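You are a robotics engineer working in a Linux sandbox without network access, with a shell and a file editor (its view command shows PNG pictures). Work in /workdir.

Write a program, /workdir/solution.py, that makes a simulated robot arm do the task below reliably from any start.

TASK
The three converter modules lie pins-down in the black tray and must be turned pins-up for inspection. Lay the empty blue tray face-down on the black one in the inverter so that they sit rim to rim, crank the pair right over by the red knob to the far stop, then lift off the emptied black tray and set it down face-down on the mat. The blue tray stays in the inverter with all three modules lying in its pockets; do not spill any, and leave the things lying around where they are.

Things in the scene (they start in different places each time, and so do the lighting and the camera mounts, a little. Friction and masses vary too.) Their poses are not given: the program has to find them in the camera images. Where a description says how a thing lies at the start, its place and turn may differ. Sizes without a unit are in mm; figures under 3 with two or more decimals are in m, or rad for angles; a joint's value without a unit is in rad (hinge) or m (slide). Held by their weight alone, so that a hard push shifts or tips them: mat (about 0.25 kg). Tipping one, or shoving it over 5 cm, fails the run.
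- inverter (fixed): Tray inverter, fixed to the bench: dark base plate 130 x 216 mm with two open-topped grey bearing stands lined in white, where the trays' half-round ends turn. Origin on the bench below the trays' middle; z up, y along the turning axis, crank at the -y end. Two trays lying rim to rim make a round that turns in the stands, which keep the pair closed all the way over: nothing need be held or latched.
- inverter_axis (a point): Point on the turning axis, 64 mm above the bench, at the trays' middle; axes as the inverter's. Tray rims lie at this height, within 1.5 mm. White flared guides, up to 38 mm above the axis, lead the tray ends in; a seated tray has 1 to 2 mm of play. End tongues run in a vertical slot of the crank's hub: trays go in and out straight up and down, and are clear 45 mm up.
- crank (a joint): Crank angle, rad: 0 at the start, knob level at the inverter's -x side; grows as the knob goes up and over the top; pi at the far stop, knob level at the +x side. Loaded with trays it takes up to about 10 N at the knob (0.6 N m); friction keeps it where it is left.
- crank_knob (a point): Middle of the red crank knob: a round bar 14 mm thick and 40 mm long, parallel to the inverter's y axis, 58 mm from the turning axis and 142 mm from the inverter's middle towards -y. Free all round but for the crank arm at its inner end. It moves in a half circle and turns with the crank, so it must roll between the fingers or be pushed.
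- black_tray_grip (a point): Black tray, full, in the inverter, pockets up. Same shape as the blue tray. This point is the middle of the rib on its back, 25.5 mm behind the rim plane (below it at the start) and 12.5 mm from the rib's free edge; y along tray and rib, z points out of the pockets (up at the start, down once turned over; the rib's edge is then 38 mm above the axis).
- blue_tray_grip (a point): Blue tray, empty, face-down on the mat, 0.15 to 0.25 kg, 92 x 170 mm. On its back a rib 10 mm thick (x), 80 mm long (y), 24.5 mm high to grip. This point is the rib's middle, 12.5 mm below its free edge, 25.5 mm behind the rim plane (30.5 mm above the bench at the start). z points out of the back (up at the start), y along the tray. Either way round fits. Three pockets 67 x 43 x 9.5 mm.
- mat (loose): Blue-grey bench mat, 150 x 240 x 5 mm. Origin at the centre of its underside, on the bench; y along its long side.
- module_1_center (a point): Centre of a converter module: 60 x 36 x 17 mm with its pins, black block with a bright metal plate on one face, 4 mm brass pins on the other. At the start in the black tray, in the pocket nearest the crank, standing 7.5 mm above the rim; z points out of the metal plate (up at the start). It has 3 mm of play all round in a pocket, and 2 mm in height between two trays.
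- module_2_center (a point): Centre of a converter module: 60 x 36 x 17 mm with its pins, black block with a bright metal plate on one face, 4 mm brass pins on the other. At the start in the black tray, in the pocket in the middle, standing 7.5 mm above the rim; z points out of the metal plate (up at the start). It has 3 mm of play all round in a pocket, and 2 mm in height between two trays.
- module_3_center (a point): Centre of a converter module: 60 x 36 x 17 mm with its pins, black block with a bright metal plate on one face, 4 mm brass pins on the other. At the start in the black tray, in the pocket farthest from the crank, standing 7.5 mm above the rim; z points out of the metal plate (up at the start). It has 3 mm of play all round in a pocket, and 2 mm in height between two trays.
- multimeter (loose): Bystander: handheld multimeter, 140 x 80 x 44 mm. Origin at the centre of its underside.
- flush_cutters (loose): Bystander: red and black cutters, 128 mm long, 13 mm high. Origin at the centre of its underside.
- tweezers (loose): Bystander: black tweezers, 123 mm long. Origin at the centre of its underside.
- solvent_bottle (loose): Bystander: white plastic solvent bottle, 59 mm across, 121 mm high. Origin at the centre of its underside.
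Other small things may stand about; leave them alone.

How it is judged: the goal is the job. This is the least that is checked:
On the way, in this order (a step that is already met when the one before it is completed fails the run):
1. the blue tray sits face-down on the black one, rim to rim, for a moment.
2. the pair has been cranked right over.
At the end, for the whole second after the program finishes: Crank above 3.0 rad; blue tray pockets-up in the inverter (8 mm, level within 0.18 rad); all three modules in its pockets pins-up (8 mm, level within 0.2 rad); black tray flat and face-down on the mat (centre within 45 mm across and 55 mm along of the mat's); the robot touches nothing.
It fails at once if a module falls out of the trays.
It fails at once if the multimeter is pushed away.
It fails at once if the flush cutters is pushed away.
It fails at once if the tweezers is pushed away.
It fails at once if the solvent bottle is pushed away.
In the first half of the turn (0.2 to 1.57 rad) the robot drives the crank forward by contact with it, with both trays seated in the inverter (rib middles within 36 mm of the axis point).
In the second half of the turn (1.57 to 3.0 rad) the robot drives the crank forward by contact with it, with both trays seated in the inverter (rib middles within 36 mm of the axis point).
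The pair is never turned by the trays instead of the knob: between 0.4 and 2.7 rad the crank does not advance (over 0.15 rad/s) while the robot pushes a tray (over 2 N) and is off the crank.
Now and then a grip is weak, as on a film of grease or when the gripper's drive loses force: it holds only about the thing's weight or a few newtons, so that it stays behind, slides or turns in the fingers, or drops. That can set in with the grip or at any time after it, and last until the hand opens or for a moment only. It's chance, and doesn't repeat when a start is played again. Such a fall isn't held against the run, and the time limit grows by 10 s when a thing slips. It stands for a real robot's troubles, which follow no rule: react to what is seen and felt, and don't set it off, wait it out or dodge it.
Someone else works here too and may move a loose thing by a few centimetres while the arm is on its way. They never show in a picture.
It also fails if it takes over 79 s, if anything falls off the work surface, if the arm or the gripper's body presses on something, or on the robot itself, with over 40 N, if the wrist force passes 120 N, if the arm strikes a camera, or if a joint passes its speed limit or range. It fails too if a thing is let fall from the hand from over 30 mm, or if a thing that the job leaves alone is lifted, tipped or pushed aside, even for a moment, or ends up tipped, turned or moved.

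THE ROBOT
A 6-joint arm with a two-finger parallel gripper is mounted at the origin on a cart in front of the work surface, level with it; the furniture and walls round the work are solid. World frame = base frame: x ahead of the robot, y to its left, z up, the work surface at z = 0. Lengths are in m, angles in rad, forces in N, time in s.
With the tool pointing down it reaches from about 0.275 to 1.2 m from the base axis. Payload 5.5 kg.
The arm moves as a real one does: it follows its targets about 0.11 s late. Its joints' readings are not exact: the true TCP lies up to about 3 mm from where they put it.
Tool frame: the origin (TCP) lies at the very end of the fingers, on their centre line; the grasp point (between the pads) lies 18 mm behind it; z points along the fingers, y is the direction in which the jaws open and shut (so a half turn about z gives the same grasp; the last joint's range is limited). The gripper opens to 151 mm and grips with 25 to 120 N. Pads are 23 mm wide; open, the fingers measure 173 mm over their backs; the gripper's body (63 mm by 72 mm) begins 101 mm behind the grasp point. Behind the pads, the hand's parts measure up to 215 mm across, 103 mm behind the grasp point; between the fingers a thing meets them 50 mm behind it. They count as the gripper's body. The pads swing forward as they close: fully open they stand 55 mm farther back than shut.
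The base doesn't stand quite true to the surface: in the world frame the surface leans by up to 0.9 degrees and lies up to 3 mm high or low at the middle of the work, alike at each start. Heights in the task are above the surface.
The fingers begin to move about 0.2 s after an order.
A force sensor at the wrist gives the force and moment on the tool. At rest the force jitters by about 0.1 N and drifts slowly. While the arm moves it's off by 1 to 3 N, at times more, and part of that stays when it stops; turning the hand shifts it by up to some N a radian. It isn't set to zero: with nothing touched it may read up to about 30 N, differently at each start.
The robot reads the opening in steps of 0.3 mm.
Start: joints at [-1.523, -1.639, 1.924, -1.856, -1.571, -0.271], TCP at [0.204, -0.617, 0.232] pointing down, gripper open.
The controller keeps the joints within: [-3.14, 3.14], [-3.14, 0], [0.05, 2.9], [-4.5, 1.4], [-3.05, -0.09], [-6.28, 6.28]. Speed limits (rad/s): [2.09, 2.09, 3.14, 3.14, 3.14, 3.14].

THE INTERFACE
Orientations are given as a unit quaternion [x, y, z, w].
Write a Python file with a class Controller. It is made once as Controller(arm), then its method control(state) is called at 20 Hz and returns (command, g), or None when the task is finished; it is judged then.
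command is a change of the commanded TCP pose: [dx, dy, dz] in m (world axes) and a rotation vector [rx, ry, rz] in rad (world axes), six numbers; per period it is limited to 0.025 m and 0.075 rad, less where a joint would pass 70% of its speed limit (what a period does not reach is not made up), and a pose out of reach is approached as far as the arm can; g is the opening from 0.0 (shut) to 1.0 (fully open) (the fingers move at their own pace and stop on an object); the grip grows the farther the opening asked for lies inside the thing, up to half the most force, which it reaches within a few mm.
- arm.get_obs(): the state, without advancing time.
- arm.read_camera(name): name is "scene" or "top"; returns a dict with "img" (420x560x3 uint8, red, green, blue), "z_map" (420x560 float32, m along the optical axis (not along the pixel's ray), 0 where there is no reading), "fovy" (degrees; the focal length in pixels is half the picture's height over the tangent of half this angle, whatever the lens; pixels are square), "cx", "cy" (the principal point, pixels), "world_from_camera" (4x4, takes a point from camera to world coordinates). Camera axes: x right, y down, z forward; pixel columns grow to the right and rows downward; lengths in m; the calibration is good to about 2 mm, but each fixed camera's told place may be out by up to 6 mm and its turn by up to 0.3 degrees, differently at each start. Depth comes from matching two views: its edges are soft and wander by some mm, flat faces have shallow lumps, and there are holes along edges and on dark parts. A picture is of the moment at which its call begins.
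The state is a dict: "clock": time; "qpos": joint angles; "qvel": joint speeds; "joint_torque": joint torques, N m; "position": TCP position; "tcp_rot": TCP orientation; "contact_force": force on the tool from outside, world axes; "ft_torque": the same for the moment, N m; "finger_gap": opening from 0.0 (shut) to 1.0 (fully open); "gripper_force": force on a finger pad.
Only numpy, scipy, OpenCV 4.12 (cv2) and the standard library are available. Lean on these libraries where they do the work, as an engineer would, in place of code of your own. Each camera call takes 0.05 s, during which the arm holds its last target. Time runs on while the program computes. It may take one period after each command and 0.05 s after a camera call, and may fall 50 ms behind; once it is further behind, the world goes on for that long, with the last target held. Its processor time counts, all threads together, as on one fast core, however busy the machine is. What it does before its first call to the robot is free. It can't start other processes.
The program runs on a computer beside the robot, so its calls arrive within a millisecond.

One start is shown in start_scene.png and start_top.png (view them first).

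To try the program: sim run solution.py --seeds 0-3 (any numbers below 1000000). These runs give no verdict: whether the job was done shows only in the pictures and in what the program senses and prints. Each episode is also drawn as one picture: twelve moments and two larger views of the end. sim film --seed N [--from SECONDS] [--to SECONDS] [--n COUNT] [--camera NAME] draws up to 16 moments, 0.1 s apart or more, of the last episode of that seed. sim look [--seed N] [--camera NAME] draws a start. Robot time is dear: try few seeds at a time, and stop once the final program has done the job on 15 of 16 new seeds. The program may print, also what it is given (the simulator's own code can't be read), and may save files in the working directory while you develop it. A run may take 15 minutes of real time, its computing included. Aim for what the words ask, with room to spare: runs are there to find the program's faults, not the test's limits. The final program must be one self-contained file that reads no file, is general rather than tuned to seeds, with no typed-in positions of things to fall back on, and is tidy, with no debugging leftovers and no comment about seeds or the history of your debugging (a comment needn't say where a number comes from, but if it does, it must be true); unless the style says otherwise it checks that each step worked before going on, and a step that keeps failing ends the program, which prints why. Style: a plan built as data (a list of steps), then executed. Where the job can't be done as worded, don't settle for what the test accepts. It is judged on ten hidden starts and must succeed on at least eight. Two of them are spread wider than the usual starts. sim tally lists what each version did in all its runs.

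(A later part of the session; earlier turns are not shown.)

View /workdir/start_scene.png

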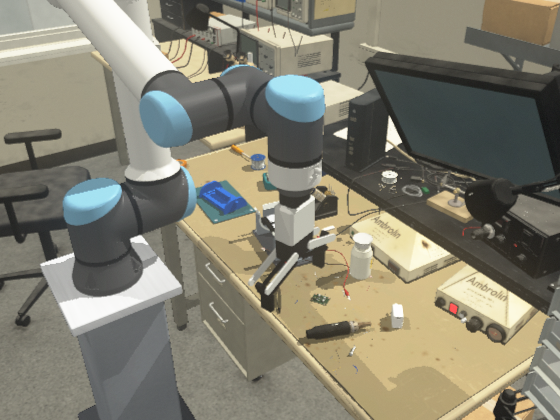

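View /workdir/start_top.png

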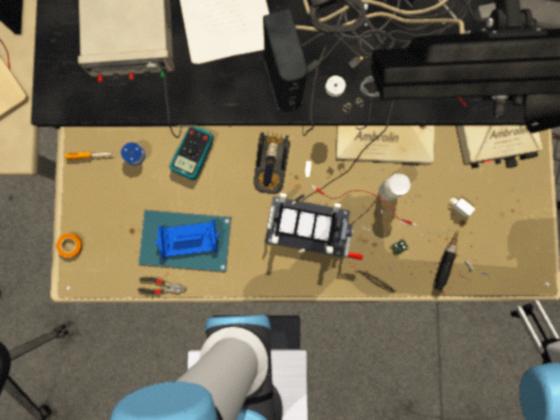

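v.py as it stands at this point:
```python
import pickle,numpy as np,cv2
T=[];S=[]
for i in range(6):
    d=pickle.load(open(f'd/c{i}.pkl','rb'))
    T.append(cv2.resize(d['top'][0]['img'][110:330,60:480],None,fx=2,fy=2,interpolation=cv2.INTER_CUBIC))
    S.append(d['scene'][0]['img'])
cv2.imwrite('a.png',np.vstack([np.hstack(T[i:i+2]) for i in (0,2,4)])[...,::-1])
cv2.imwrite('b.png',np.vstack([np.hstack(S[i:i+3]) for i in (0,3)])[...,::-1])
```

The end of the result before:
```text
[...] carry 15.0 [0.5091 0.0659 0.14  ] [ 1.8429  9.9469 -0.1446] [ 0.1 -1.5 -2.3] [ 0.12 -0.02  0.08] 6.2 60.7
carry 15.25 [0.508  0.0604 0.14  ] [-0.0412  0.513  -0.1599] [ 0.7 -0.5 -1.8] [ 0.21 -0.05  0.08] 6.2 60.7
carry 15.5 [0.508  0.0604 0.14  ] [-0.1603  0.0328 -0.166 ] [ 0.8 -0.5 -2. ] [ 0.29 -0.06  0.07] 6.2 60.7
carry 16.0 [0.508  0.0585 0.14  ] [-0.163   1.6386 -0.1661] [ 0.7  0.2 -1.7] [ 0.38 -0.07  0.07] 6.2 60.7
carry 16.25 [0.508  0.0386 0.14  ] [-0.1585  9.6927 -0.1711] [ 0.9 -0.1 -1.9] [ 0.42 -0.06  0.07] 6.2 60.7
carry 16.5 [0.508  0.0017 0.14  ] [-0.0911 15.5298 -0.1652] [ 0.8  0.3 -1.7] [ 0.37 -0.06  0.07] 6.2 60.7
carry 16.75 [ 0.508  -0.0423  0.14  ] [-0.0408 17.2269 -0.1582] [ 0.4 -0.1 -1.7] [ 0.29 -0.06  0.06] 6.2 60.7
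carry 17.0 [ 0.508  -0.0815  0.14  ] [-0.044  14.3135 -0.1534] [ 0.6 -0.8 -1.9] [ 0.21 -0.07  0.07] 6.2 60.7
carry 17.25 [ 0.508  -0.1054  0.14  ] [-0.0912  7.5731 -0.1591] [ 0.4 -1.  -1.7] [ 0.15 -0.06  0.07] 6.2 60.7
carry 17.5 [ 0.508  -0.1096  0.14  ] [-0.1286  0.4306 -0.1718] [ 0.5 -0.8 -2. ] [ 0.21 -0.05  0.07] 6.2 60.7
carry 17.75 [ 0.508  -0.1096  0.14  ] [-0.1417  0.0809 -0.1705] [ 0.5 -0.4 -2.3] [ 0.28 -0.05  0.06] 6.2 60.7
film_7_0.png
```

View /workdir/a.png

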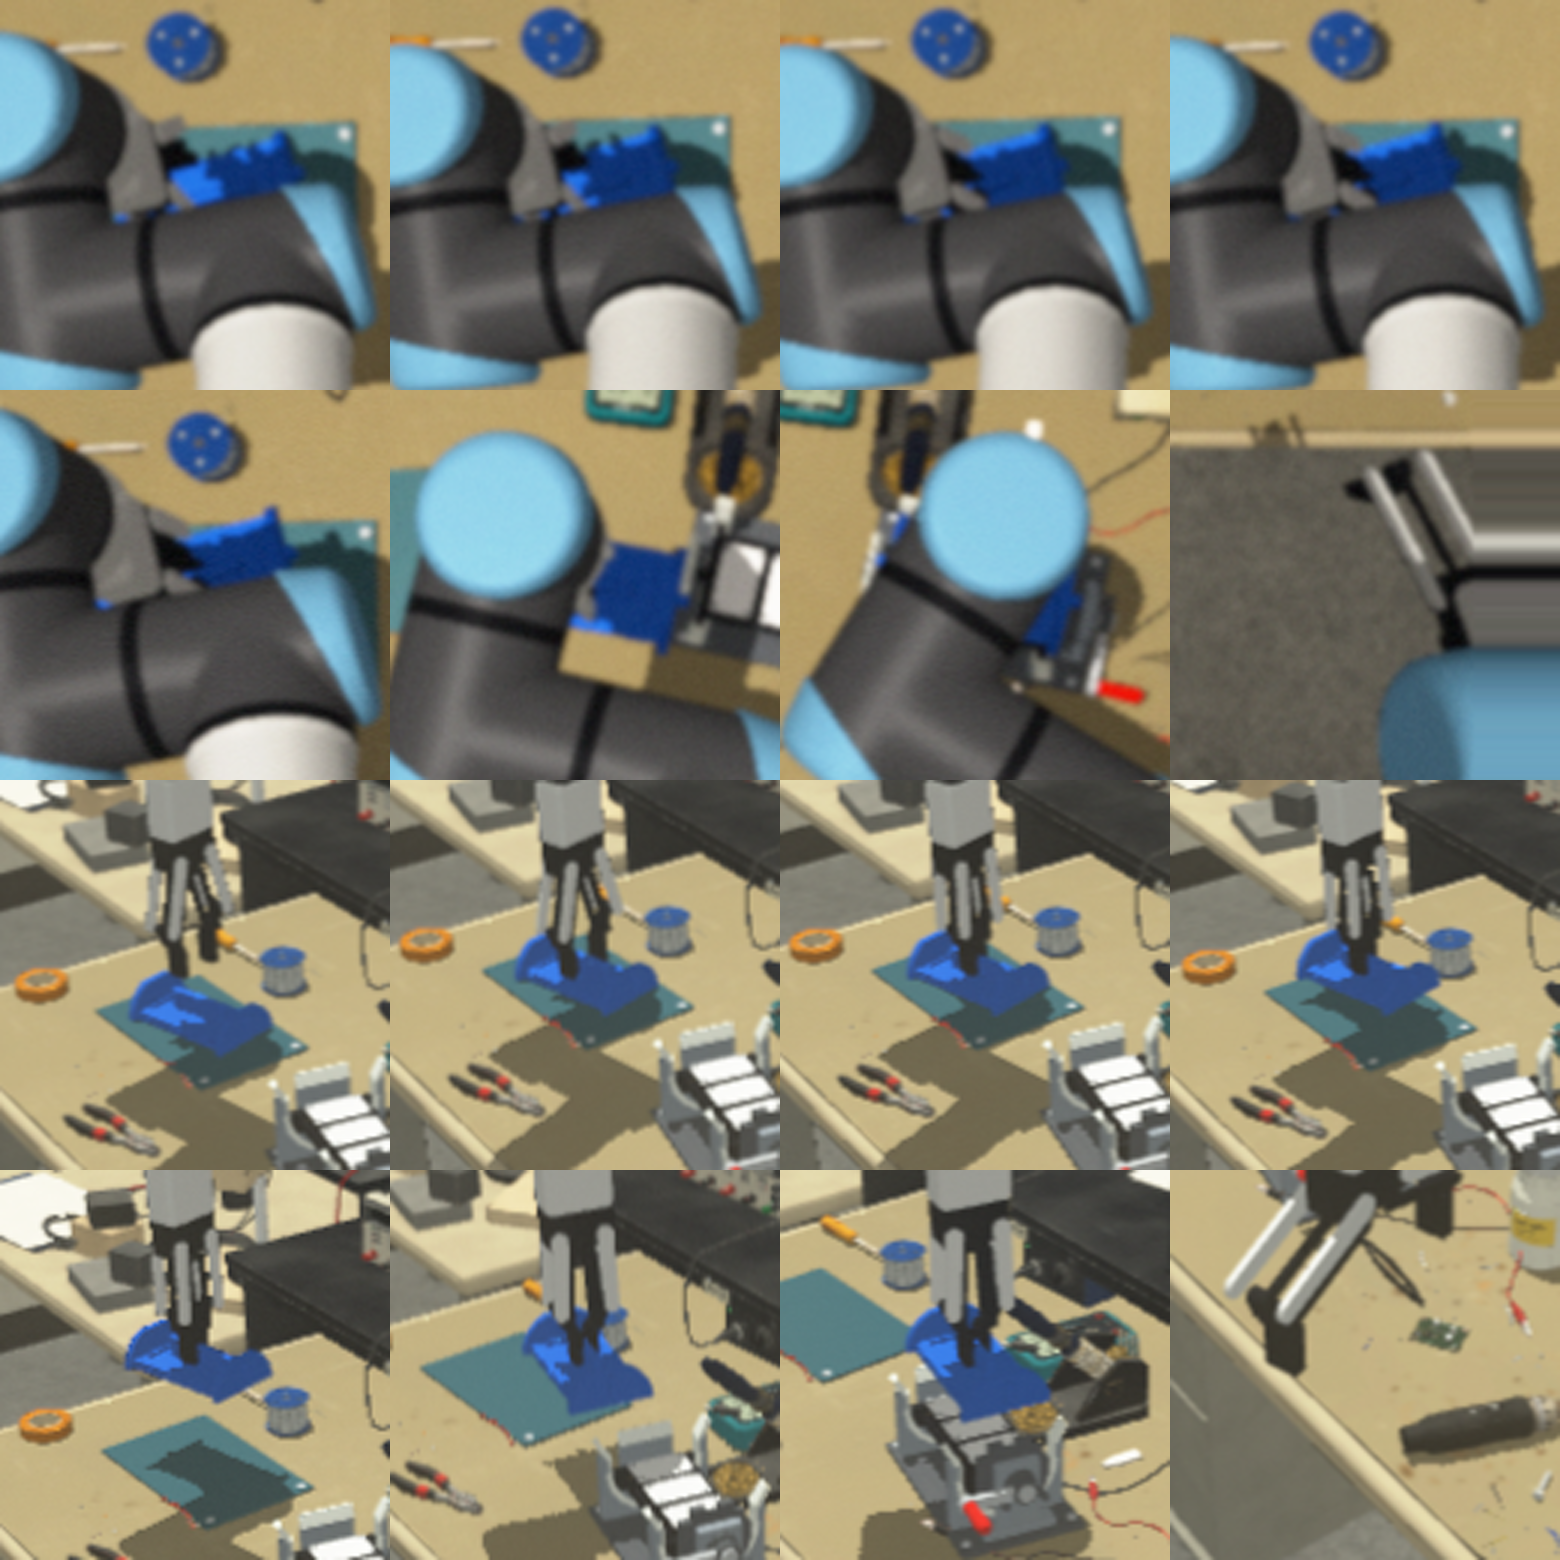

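```bash
cd /workdir; cat > per.py <<'E'
import cv2
import numpy as np
from scipy import ndimage
from scipy.optimize import least_squares
from scipy.spatial.transform import Rotation

cv2.setNumThreads(1)

# ---------------------------------------------------------------- geometry (m)
AXIS_HEIGHT = 0.064
MODULE_TOP = AXIS_HEIGHT + 0.0075
MODULE_PITCH = 0.046
GUIDE_TOP = AXIS_HEIGHT + 0.038
CRANK_RADIUS = 0.058
KNOB_Y = -0.142
MAT_HALF = (0.075, 0.120)
MAT_TOP = 0.005

# Tray frame: origin in the middle of the rim plane, y along the tray, z out of its back.
TRAY_BACK = 0.0135
RIB_TOP = 0.038
END_RADIUS = 0.046
END_Y = (0.067, 0.076)
TRAY_BOXES = [  # (low corner, high corner): body, rib, two end tongues
    ((-0.039, -0.068, 0.0), (0.039, 0.068, TRAY_BACK)),
    ((-0.005, -0.040, 0.0), (0.005, 0.040, RIB_TOP)),
    ((-0.005, 0.075, 0.0), (0.005, 0.085, 0.030)),
    ((-0.005, -0.085, 0.0), (0.005, -0.075, 0.030)),
]
UP = np.array([0.0, 0.0, 1.0])


def box_corners(low, high):
    return np.array(np.meshgrid(*zip(low, high))).reshape(3, -1).T


def half_round(side):
    return np.array([(END_RADIUS * np.cos(a), side * y, END_RADIUS * np.sin(a))
                     for a in np.linspace(0, np.pi, 13) for y in END_Y])


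TRAY_PARTS = [box_corners(*box) for box in TRAY_BOXES] + [half_round(1), half_round(-1)]
MAT_PARTS = [box_corners((-MAT_HALF[0], -MAT_HALF[1], 0), (*MAT_HALF, MAT_TOP))]


def tray_distance(points):
    """Signed distance of points, given in the tray frame, from the tray's surface."""
    def solid(excess):
        return np.linalg.norm(np.maximum(excess, 0), axis=1) + np.minimum(excess.max(axis=1), 0)

    x, y, z = points.T
    parts = [solid(np.maximum(low - points, points - high)) for low, high in TRAY_BOXES]
    parts.append(solid(np.c_[np.hypot(x, z) - END_RADIUS, -z,
                             np.maximum(END_Y[0] - abs(y), abs(y) - END_Y[1])]))
    return np.min(parts, axis=0)


class Pose:
    """A rigid frame: position p and rotation r."""

    def __init__(self, p, r):
        self.p, self.r = np.array(p, float), r

    @classmethod
    def level(cls, p, yaw):
        return cls(p, Rotation.from_euler("z", yaw))

    @property
    def yaw(self):
        along = self.r.apply([0, 1, 0])
        return np.arctan2(-along[0], along[1])

    @property
    def tilt(self):
        return np.arccos(np.clip(self.r.apply(UP)[2], -1, 1))

    def at(self, *local):
        return self.p + self.r.apply(local)

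    def place(self, points):
        return points @ self.r.as_matrix().T + self.p

    def local(self, points):
        return (points - self.p) @ self.r.as_matrix()

    def nudged(self, twist):
        return Pose(self.p + twist[:3], Rotation.from_rotvec(twist[3:]) * self.r)


# ---------------------------------------------------------------- perception
def fit_bench(points):
    """The frame lying in the bench top, from a cloud in world coordinates."""
    near = points[(abs(points[:, 2]) < 0.025) & (np.hypot(points[:, 0], points[:, 1]) < 0.85)][::3]
    design = np.c_[near[:, :2], np.ones(len(near))]
    plane = np.array([0, 0, np.median(near[:, 2])])
    for band in (0.012, 0.008, 0.005, 0.004, 0.004):
        on = abs(design @ plane - near[:, 2]) < band
        plane = np.linalg.lstsq(design[on], near[on, 2], rcond=None)[0]
    return Pose(plane[2] * UP, Rotation.from_rotvec([plane[1], -plane[0], 0]))


class View:
    """The mean of a few pictures from one camera, in bench coordinates."""

    def __init__(self, shots, bench=None):
        first = shots[0]
        self.rgb = sum(s["img"].astype(np.float32) for s in shots) / len(shots)
        readings = sum((s["z_map"] > 0).astype(np.float32) for s in shots)
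        depth = sum(s["z_map"] for s in shots) / np.maximum(readings, 1)
        self.valid = readings > 0
        self.focal = depth.shape[0] / 2 / np.tan(np.radians(first["fovy"]) / 2)
        self.centre = np.array([first["cx"], first["cy"]])
        rows, cols = np.indices(depth.shape)
        cloud = self._rays(np.dstack([cols, rows])) * depth[..., None]
        mount = first["world_from_camera"]
        camera = Pose(mount[:3, 3], Rotation.from_matrix(mount[:3, :3]))
        self.bench = bench or fit_bench(camera.place(cloud[self.valid]))
        self.camera = Pose(self.bench.local(camera.p), self.bench.r.inv() * camera.r)
        self.cloud = self.camera.place(cloud)
        self.height = self.cloud[..., 2]

    def _rays(self, pixels):
        flat = (pixels - self.centre) / self.focal
        return np.concatenate([flat, np.ones_like(flat[..., :1])], axis=-1)

    def project(self, points):
        seen = self.camera.local(points)
        return seen[..., :2] / seen[..., 2:] * self.focal + self.centre

    def on_plane(self, mask, height):
        """Where the rays of the masked pixels meet the level plane at this height."""
        rays = self.camera.r.apply(self._rays(np.argwhere(mask)[:, ::-1]))
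        return self.camera.p + rays * (height - self.camera.p[2]) / rays[:, 2:]

    def between(self, low, high):
        return self.valid & (self.height > low) & (self.height < high)

    def within(self, point, radius):
        return self.valid & (np.hypot(*(self.cloud[..., i] - point[i] for i in (0, 1))) < radius)

    def blueness(self):
        _, green, blue = cv2.split(self.rgb)
        return np.clip(((blue - green) / (blue + 10) - 0.15) / 0.25, 0, 1)

    def matness(self):
        red, green, blue = cv2.split(self.rgb)
        return np.clip((np.minimum(green, blue) - red) / (green + 10) / 0.2, 0, 1) * (blue < 1.35 * green)

    def red(self):
        red, green, blue = cv2.split(self.rgb)
        return (red > 70) & (red > 2.2 * np.maximum(green, blue))

    def dark(self):
        return self.rgb.max(axis=2) < 75


def blobs(mask, least):
    """The mask's connected parts of at least this many pixels, largest first."""
    _, labels, stats, _ = cv2.connectedComponentsWithStats(mask.astype(np.uint8), connectivity=4)
    areas = stats[1:, cv2.CC_STAT_AREA]
    return [labels == i + 1 for i in np.argsort(-areas) if areas[i] >= least]


def outline(points):
    """Pose (level, y along the long side), width and length of the rectangle round the points."""
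    centre, size, angle = cv2.minAreaRect(points[:, :2].astype(np.float32))
    yaw = np.radians(angle) + (np.pi / 2 if size[0] > size[1] else 0)
    return Pose.level([*centre, 0], (yaw + np.pi / 2) % np.pi - np.pi / 2), min(size), max(size)


FLAT, FREE = [0, 1, 5], [0, 1, 2, 3, 4, 5]


def refine(pose, free, residual, scale):
    """Least-squares fit of the chosen components of a pose; returns it with its residuals."""
    unit = np.array([0.001] * 3 + [0.015] * 3)

    def moved(x):
        twist = np.zeros(6)
        twist[free] = x
        return pose.nudged(twist * unit)

    def error(x):
        return residual(moved(x))

    def slope(x):
        here = error(x)
        return np.array([(error(x + 0.4 * e) - here) / 0.4 for e in np.eye(len(free))]).T

    fit = least_squares(error, np.zeros(len(free)), slope, loss="soft_l1", f_scale=scale,
                        x_scale=5.0, ftol=1e-3, max_nfev=20)
    return moved(fit.x), fit.fun


def fit_tray_depth(points, pose, free=FREE):
    """Fit the tray's solid to depth points; returns the pose and the share of points on it."""
    points = points[::1 + len(points) // 900]
    pose, miss = refine(pose, free, lambda p: 1000 * tray_distance(p.local(points)), 2.0)
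    return pose, np.mean(abs(miss) < 5)


def fit_silhouette(view, colour, parts, pose, hidden, free=FLAT):
    """Fit the outline of a model made of convex parts to a colour map, ignoring hidden pixels.

    Returns the pose and how well model and colour overlap (1 is perfect)."""
    fine, margin = 4, 14
    corners = view.project(pose.place(np.vstack(parts)))
    low = np.maximum(corners.min(axis=0) - margin, 0).astype(int)
    high = np.minimum(corners.max(axis=0) + margin, colour.shape[::-1]).astype(int)
    window = np.s_[low[1]:high[1], low[0]:high[0]]
    shown = ~ndimage.binary_dilation(hidden[window], iterations=2)
    target = cv2.GaussianBlur(colour[window].astype(np.float32), (0, 0), 0.7)[shown]

    def draw(p):
        canvas = np.zeros(np.multiply(shown.shape, fine), np.uint8)
        for part in parts:
            pixels = (view.project(p.place(part)) - low + 0.5) * fine - 0.5
            cv2.fillConvexPoly(canvas, cv2.convexHull((pixels * 16).astype(np.int32)), 255, shift=4)
        small = cv2.resize(canvas, shown.shape[::-1], interpolation=cv2.INTER_AREA)
        return cv2.GaussianBlur(small.astype(np.float32) / 255, (0, 0), 1.0)[shown]

    pose, _ = refine(pose, free, lambda p: draw(p) - target, 0.3)
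    model = draw(pose)
    return pose, np.minimum(model, target).sum() / max(np.maximum(model, target).sum(), 100)
E
cat > t1.py <<'E'
import pickle,time
from per import *
np.set_printoptions(precision=1,suppress=True,linewidth=200)
def S(p): return f"{p.p*1e3} yaw {p.yaw:.3f} tilt {p.tilt:.3f}"
def do(v,init,free=FLAT):
    t=time.process_time()
    b=v.blueness();m=(b>.5)&v.between(-.01,init.p[2]+.06)&v.within(init.p,.11);m=blobs(m,20)[0]
    p,q=fit_tray_depth(v.cloud[m],init);t1=time.process_time()
    s,o=fit_silhouette(v,b,TRAY_PARTS,Pose.level([*p.p[:2],init.p[2]],p.yaw),(b<.5)&(~v.valid|(v.height>init.p[2]+.045)))
    print('   n',m.sum(),'sdf',S(p),round(q,2),'| sil',S(s),round(o,2),round(t1-t,3),round(time.process_time()-t1,3)); return p,s
for i in range(6):
    d=pickle.load(open(f'd/c{i}.pkl','rb'));t=time.process_time();v=View(d['top']);print(i,time.process_time()-t)
    m=blobs((v.blueness()>.5)&v.between(0,.15),300)[0];p,w,l=outline(v.cloud[m]);p.p[2]=.005
    do(v,p);w=View(d['scene']);print(w.bench.p*1e3,w.bench.r.as_rotvec()*1e3,v.bench.r.as_rotvec()*1e3);do(w,p)
log,sh=pickle.load(open('d/ex1.pkl','rb'))
B={c:View(sh['start'][c]).bench for c in('top','scene')}
for k in sh:
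    if k=='start':continue
    tcp=B['top'].local(sh[k]['obs']['position']);z=max(tcp[2]-.016,.005) if k not in('hover',) else .005
    print(k,tcp*1e3,round(z*1e3,1))
    for c in B:
        try: do(View(sh[k][c],B[c]),Pose.level([*tcp[:2],z],-.2 if k in('mid','over') else .27))
        except Exception as e: print(e)
E
OMP_NUM_THREADS=1 OPENBLAS_NUM_THREADS=1 python3 t1.py
```

```text
0 0.031167310000000004
   n 1768 sdf [553.6 284.8   5.3] yaw 0.284 tilt 0.012 0.99 | sil [552.7 282.9   5. ] yaw 0.288 tilt 0.000 0.97 0.023 0.01
[ 0.  0. 12.] [ 9.3 16.5  0. ] [ 4.7 12.8  0. ]
   n 667 sdf [550.7 281.7  10. ] yaw 0.297 tilt 0.198 0.9 | sil [550.3 282.4   5. ] yaw 0.250 tilt 0.000 0.82 0.028 0.009
1 0.031801339999999956
   n 1797 sdf [501.4 244.    4.9] yaw 0.002 tilt 0.014 1.0 | sil [500.7 243.9   5. ] yaw 0.016 tilt 0.000 0.96 0.056 0.013
[0.  0.  7.6] [ 8.6 11.9  0. ] [ 7.7 14.   0. ]
   n 743 sdf [507.6 238.3   6.9] yaw 0.024 tilt 0.094 0.89 | sil [506.3 239.3   5. ] yaw 0.021 tilt 0.000 0.88 0.022 0.009
2 0.027008710000000047
   n 1695 sdf [424.3 240.3   5.3] yaw -0.097 tilt 0.004 0.99 | sil [423.5 238.9   5. ] yaw -0.094 tilt 0.000 0.95 0.024 0.008
[0.  0.  7.3] [ 9.4 10.8  0. ] [ 5.8 10.2  0. ]
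   n 550 sdf [415.1 244.4   9.4] yaw -0.113 tilt 0.147 0.81 | sil [414.5 247.    5. ] yaw -0.090 tilt 0.000 0.94 0.021 0.012
3 0.027499730000000056
   n 1674 sdf [520.7 232.3   4.9] yaw -0.057 tilt 0.019 1.0 | sil [520.  230.7   5. ] yaw -0.062 tilt 0.000 0.95 0.023 0.011
[0.  0.  2.6] [1.7 9.1 0. ] [ 0.4 14.1  0. ]
   n 711 sdf [520.9 231.5   8.5] yaw -0.078 tilt 0.065 0.88 | sil [518.4 234.3   5. ] yaw -0.056 tilt 0.000 0.87 0.025 0.011
4 0.023638480000000017
   n 1773 sdf [480.7 285.7   4.7] yaw 0.007 tilt 0.018 0.98 | sil [479.6 284.3   5. ] yaw -0.001 tilt 0.000 0.96 0.018 0.01
[0.  0.  8.4] [ 4.1 13.8  0. ] [ 4.3 15.   0. ]
   n 710 sdf [477.9 278.1   7.3] yaw -0.019 tilt 0.096 0.87 | sil [474.  286.3   5. ] yaw 0.017 tilt 0.000 0.86 0.038 0.008
5 0.022249110000000183
   n 1662 sdf [492.  204.2   5.2] yaw 0.338 tilt 0.015 1.0 | sil [490.7 202.    5. ] yaw 0.320 tilt 0.000 0.95 0.023 0.02
[0. 0. 2.] [ 2.2 12.   0. ] [ 4.  14.2  0. ]
   n 627 sdf [490.9 206.1   8.1] yaw 0.317 tilt 0.107 0.86 | sil [490.1 200.7   5. ] yaw 0.345 tilt 0.000 0.91 0.021 0.015
hover [549.  285.7  75.6] 5.0
   n 569 sdf [555.1 287.7   8.7] yaw 0.196 tilt 0.117 0.9 | sil [551.3 282.3   5. ] yaw 0.296 tilt 0.000 0.97 0.026 0.014
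   n 672 sdf [550.6 282.8   9.5] yaw 0.279 tilt 0.177 0.88 | sil [550.9 283.3   5. ] yaw 0.263 tilt 0.000 0.8 0.027 0.008
open [551.4 285.8  20.7] 5.0
   n 635 sdf [553.1 286.5   9.7] yaw 0.244 tilt 0.112 0.91 | sil [553.  283.1   5. ] yaw 0.296 tilt 0.000 0.97 0.017 0.012
   n 577 sdf [550.7 282.7  12.1] yaw 0.295 tilt 0.217 0.88 | sil [552.7 285.8   5. ] yaw 0.234 tilt 0.000 0.78 0.026 0.012
closed [552.  286.   21.2] 5.2
   n 604 sdf [556.9 287.2   9.1] yaw 0.231 tilt 0.087 0.92 | sil [556.1 284.    5.2] yaw 0.275 tilt 0.000 0.97 0.023 0.013
   n 596 sdf [554.7 282.4  11. ] yaw 0.272 tilt 0.262 0.87 | sil [555.9 285.8   5.2] yaw 0.241 tilt 0.000 0.79 0.025 0.011
lift1 [550.8 286.   50.5] 34.5
   n 601 sdf [556.8 289.4  39.2] yaw 0.193 tilt 0.108 0.88 | sil [554.5 284.   34.5] yaw 0.276 tilt 0.000 0.97 0.022 0.012
   n 593 sdf [553.4 284.2  38.9] yaw 0.296 tilt 0.178 0.81 | sil [554.2 286.4  34.5] yaw 0.231 tilt 0.000 0.8 0.02 0.006
lift2 [549.7 286.4 140.5] 124.5
   n 592 sdf [551.  288.  131.6] yaw 0.250 tilt 0.205 0.87 | sil [553.1 285.4 124.5] yaw 0.250 tilt 0.000 0.93 0.021 0.009
   n 583 sdf [554.3 285.4 126.3] yaw 0.268 tilt 0.096 0.87 | sil [553.6 290.8 124.5] yaw 0.197 tilt 0.000 0.82 0.014 0.007
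mid [506.1  61.1 141. ] 125.0
   n 828 sdf [513.9  64.  130.4] yaw -0.217 tilt 0.138 0.89 | sil [508.   60.2 125. ] yaw -0.180 tilt 0.000 0.96 0.022 0.012
   n 655 sdf [509.2  58.4 128.9] yaw -0.168 tilt 0.164 0.81 | sil [509.2  58.4 125. ] yaw -0.167 tilt 0.000 0.87 0.022 0.009
over [ 506.1 -108.9  141.8] 125.8
   n 219 sdf [ 519.1 -115.3  117.5] yaw -0.376 tilt 0.895 0.74 | sil [ 508.9 -112.1  125.8] yaw -0.223 tilt 0.000 0.88 0.028 0.011
   n 777 sdf [ 507.3 -113.3  126.8] yaw -0.207 tilt 0.017 0.84 | sil [ 506.4 -112.9  125.8] yaw -0.207 tilt 0.000 0.88 0.019 0.009
```

```bash
cd /workdir; cat > t2.py <<'E'
import pickle,time
from per import *
def tile(v,pose,Z=7,n=80):
    u=v.project(pose.at(0,0,.015));o=np.round(u-n/2).astype(int);sl=np.s_[o[1]:o[1]+n,o[0]:o[0]+n]
    a=cv2.resize(v.rgb[sl].astype(np.uint8),None,fx=Z,fy=Z,interpolation=cv2.INTER_CUBIC)
    b=cv2.resize(np.repeat((v.blueness()[sl]*255).astype(np.uint8)[...,None],3,2),None,fx=Z,fy=Z,interpolation=cv2.INTER_NEAREST)
    h=cv2.resize(cv2.applyColorMap(np.clip((v.height[sl]-pose.p[2]+.015)/.08*255,0,255).astype(np.uint8)*v.valid[sl],cv2.COLORMAP_TURBO)[...,::-1],None,fx=Z,fy=Z,interpolation=cv2.INTER_NEAREST)
    for im in (b,h):
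      for p in TRAY_PARTS: cv2.polylines(im,[cv2.convexHull(((v.project(pose.place(p))-o+.5)*Z).astype(np.int32))],True,(255,0,0))
    return np.hstack([a,b,h])
def fit(v,p):
    b=v.blueness();return fit_silhouette(v,b,TRAY_PARTS,p,(b<.5)&(~v.valid|(v.height>p.p[2]+.045)))[0]
if __name__=='__main__':
  log,sh=pickle.load(open('d/ex1.pkl','rb'));B={c:View(sh['start'][c]).bench for c in('top','scene')}
  r=[]
  for k,c,p in(('hover','scene',Pose.level([.551,.283,.005],.27)),('over','scene',Pose.level([.506,-.11,.125],-.2)),('start','top',Pose.level([.551,.283,.005],.27))):
    v=View(sh[k][c],B[c]);r.append(tile(v,fit(v,p)))
  cv2.imwrite('a.png',np.vstack(r)[...,::-1])
E
python3 t2.py
```

View /workdir/a.png

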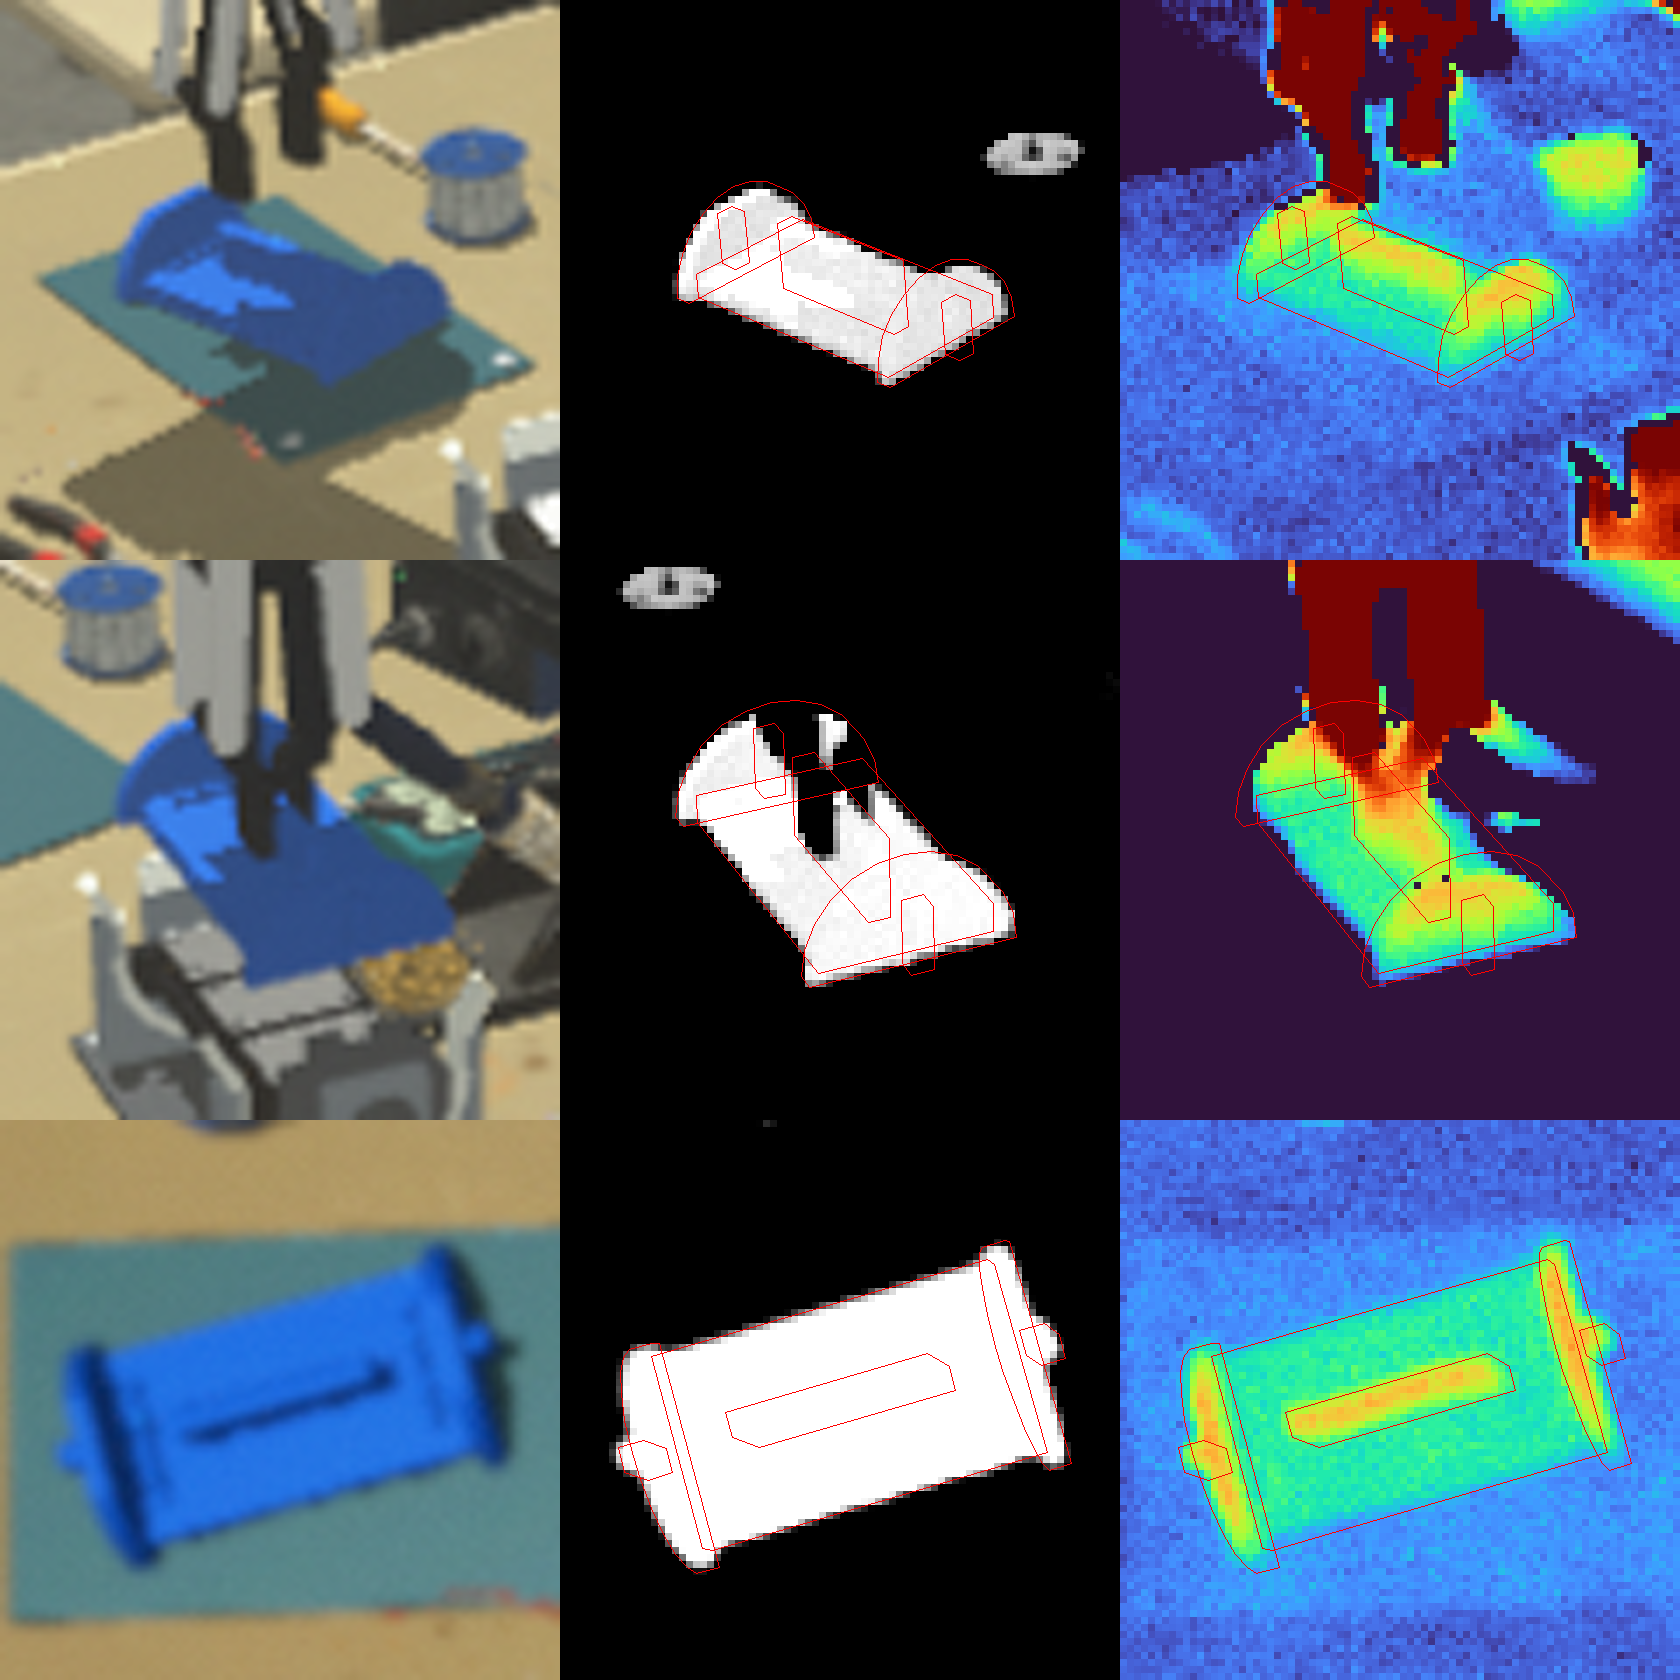

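```bash
cd /workdir; cat > t3.py <<'E'
import pickle,per
from per import *
from scipy.optimize import minimize
np.set_printoptions(precision=1,suppress=True,linewidth=200)
D=[]
def prep(v,p):
    b=v.blueness();m=blobs((b>.5)&(v.within(p.p,.12)|~v.valid),100)[0];b=b*ndimage.binary_dilation(m,iterations=3)
    D.append([v,b,p,(b<.5)&(~v.valid|(v.height>p.p[2]+.045))])
for i in range(6):
    d=pickle.load(open(f'd/c{i}.pkl','rb'));v=View(d['top']);m=blobs((v.blueness()>.5)&v.between(0,.15),300)[0];p,w,l=outline(v.cloud[m]);p.p[2]=.005
    prep(v,p);prep(View(d['scene']),p)
log,sh=pickle.load(open('d/ex1.pkl','rb'));B={c:View(sh['start'][c]).bench for c in('top','scene')}
prep(View(sh['over']['scene'],B['scene']),Pose.level([.506,-.11,.125],-.2));prep(View(sh['mid']['scene'],B['scene']),Pose.level([.506,.06,.125],-.2));prep(View(sh['mid']['top'],B['top']),Pose.level([.506,.06,.125],-.2))
def parts(x):
    w,R,top,y0,y1,t1,tz0,tz1=np.array(x)/1e3
    hr=lambda s:np.array([(R*np.cos(a),s*y,min(top,R*np.sin(a))) for a in np.linspace(0,np.pi,13) for y in(y0,y1)])
    return [box_corners((-w,-.068,0),(w,.068,.0135)),box_corners((-.005,-.04,0),(.005,.04,.038)),hr(1),hr(-1),box_corners((-.005,.07,tz0),(.005,t1,tz1)),box_corners((-.005,-.07,tz0),(.005,-t1,tz1))]
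def score(x):
    o=[]
    for d in D:
        p,q=fit_silhouette(d[0],d[1],parts(x),d[2],d[3]);d[2]=p;o.append(q)
    return np.array(o)
x=np.array([39,46,44,67,75,85,10,32.]);best=score(x).mean();print(best)
for it in range(4):
  for k in range(8):
    for s in(1,-1):
        y=x.copy();y[k]+=s*(1 if k<6 else 4);q=score(y).mean()
        if q>best:best,x=q,y;break
  print(x,best)
print((score(x)*100).round())
for d in D:
    p,q=fit_silhouette(d[0],d[1],parts(x),d[2],d[3],[0,1,3]);print(d[2].p*1e3,round(d[2].yaw,3),'pitch',round(p.tilt,3))
E
OMP_NUM_THREADS=1 OPENBLAS_NUM_THREADS=1 python3 t3.py
```

```text
0.93549496
[38. 45. 43. 68. 74. 84. 10. 32.] 0.94440305
[38. 44. 42. 67. 75. 84. 10. 28.] 0.9468575
[38. 44. 41. 67. 75. 85. 14. 28.] 0.9480949
[38. 44. 40. 67. 75. 85. 14. 28.] 0.9486433
[97. 92. 96. 96. 97. 96. 97. 96. 97. 91. 97. 95. 91. 88. 97.]
[552.6 282.8   5. ] 0.285 pitch 0.0
[550.3 285.7   5. ] 0.284 pitch 0.009
[500.7 244.6   5. ] 0.017 pitch 0.008
[506.3 237.4   5. ] 0.015 pitch 0.012
[423.5 239.    5. ] -0.094 pitch 0.0
[416.6 245.9   5. ] -0.084 pitch 0.002
[520. 231.   5.] -0.062 pitch 0.0
[517.8 233.8   5. ] -0.062 pitch 0.022
[479.5 284.7   5. ] -0.003 pitch 0.0
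[473.5 284.2   5. ] -0.007 pitch 0.01
[490.6 202.5   5. ] 0.317 pitch 0.005
[489.1 206.3   5. ] 0.316 pitch 0.009
[ 507.7 -106.6  125. ] -0.199 pitch 0.0
[508.9  62.3 125. ] -0.162 pitch 0.027
[507.   59.1 125. ] -0.185 pitch 0.0
```

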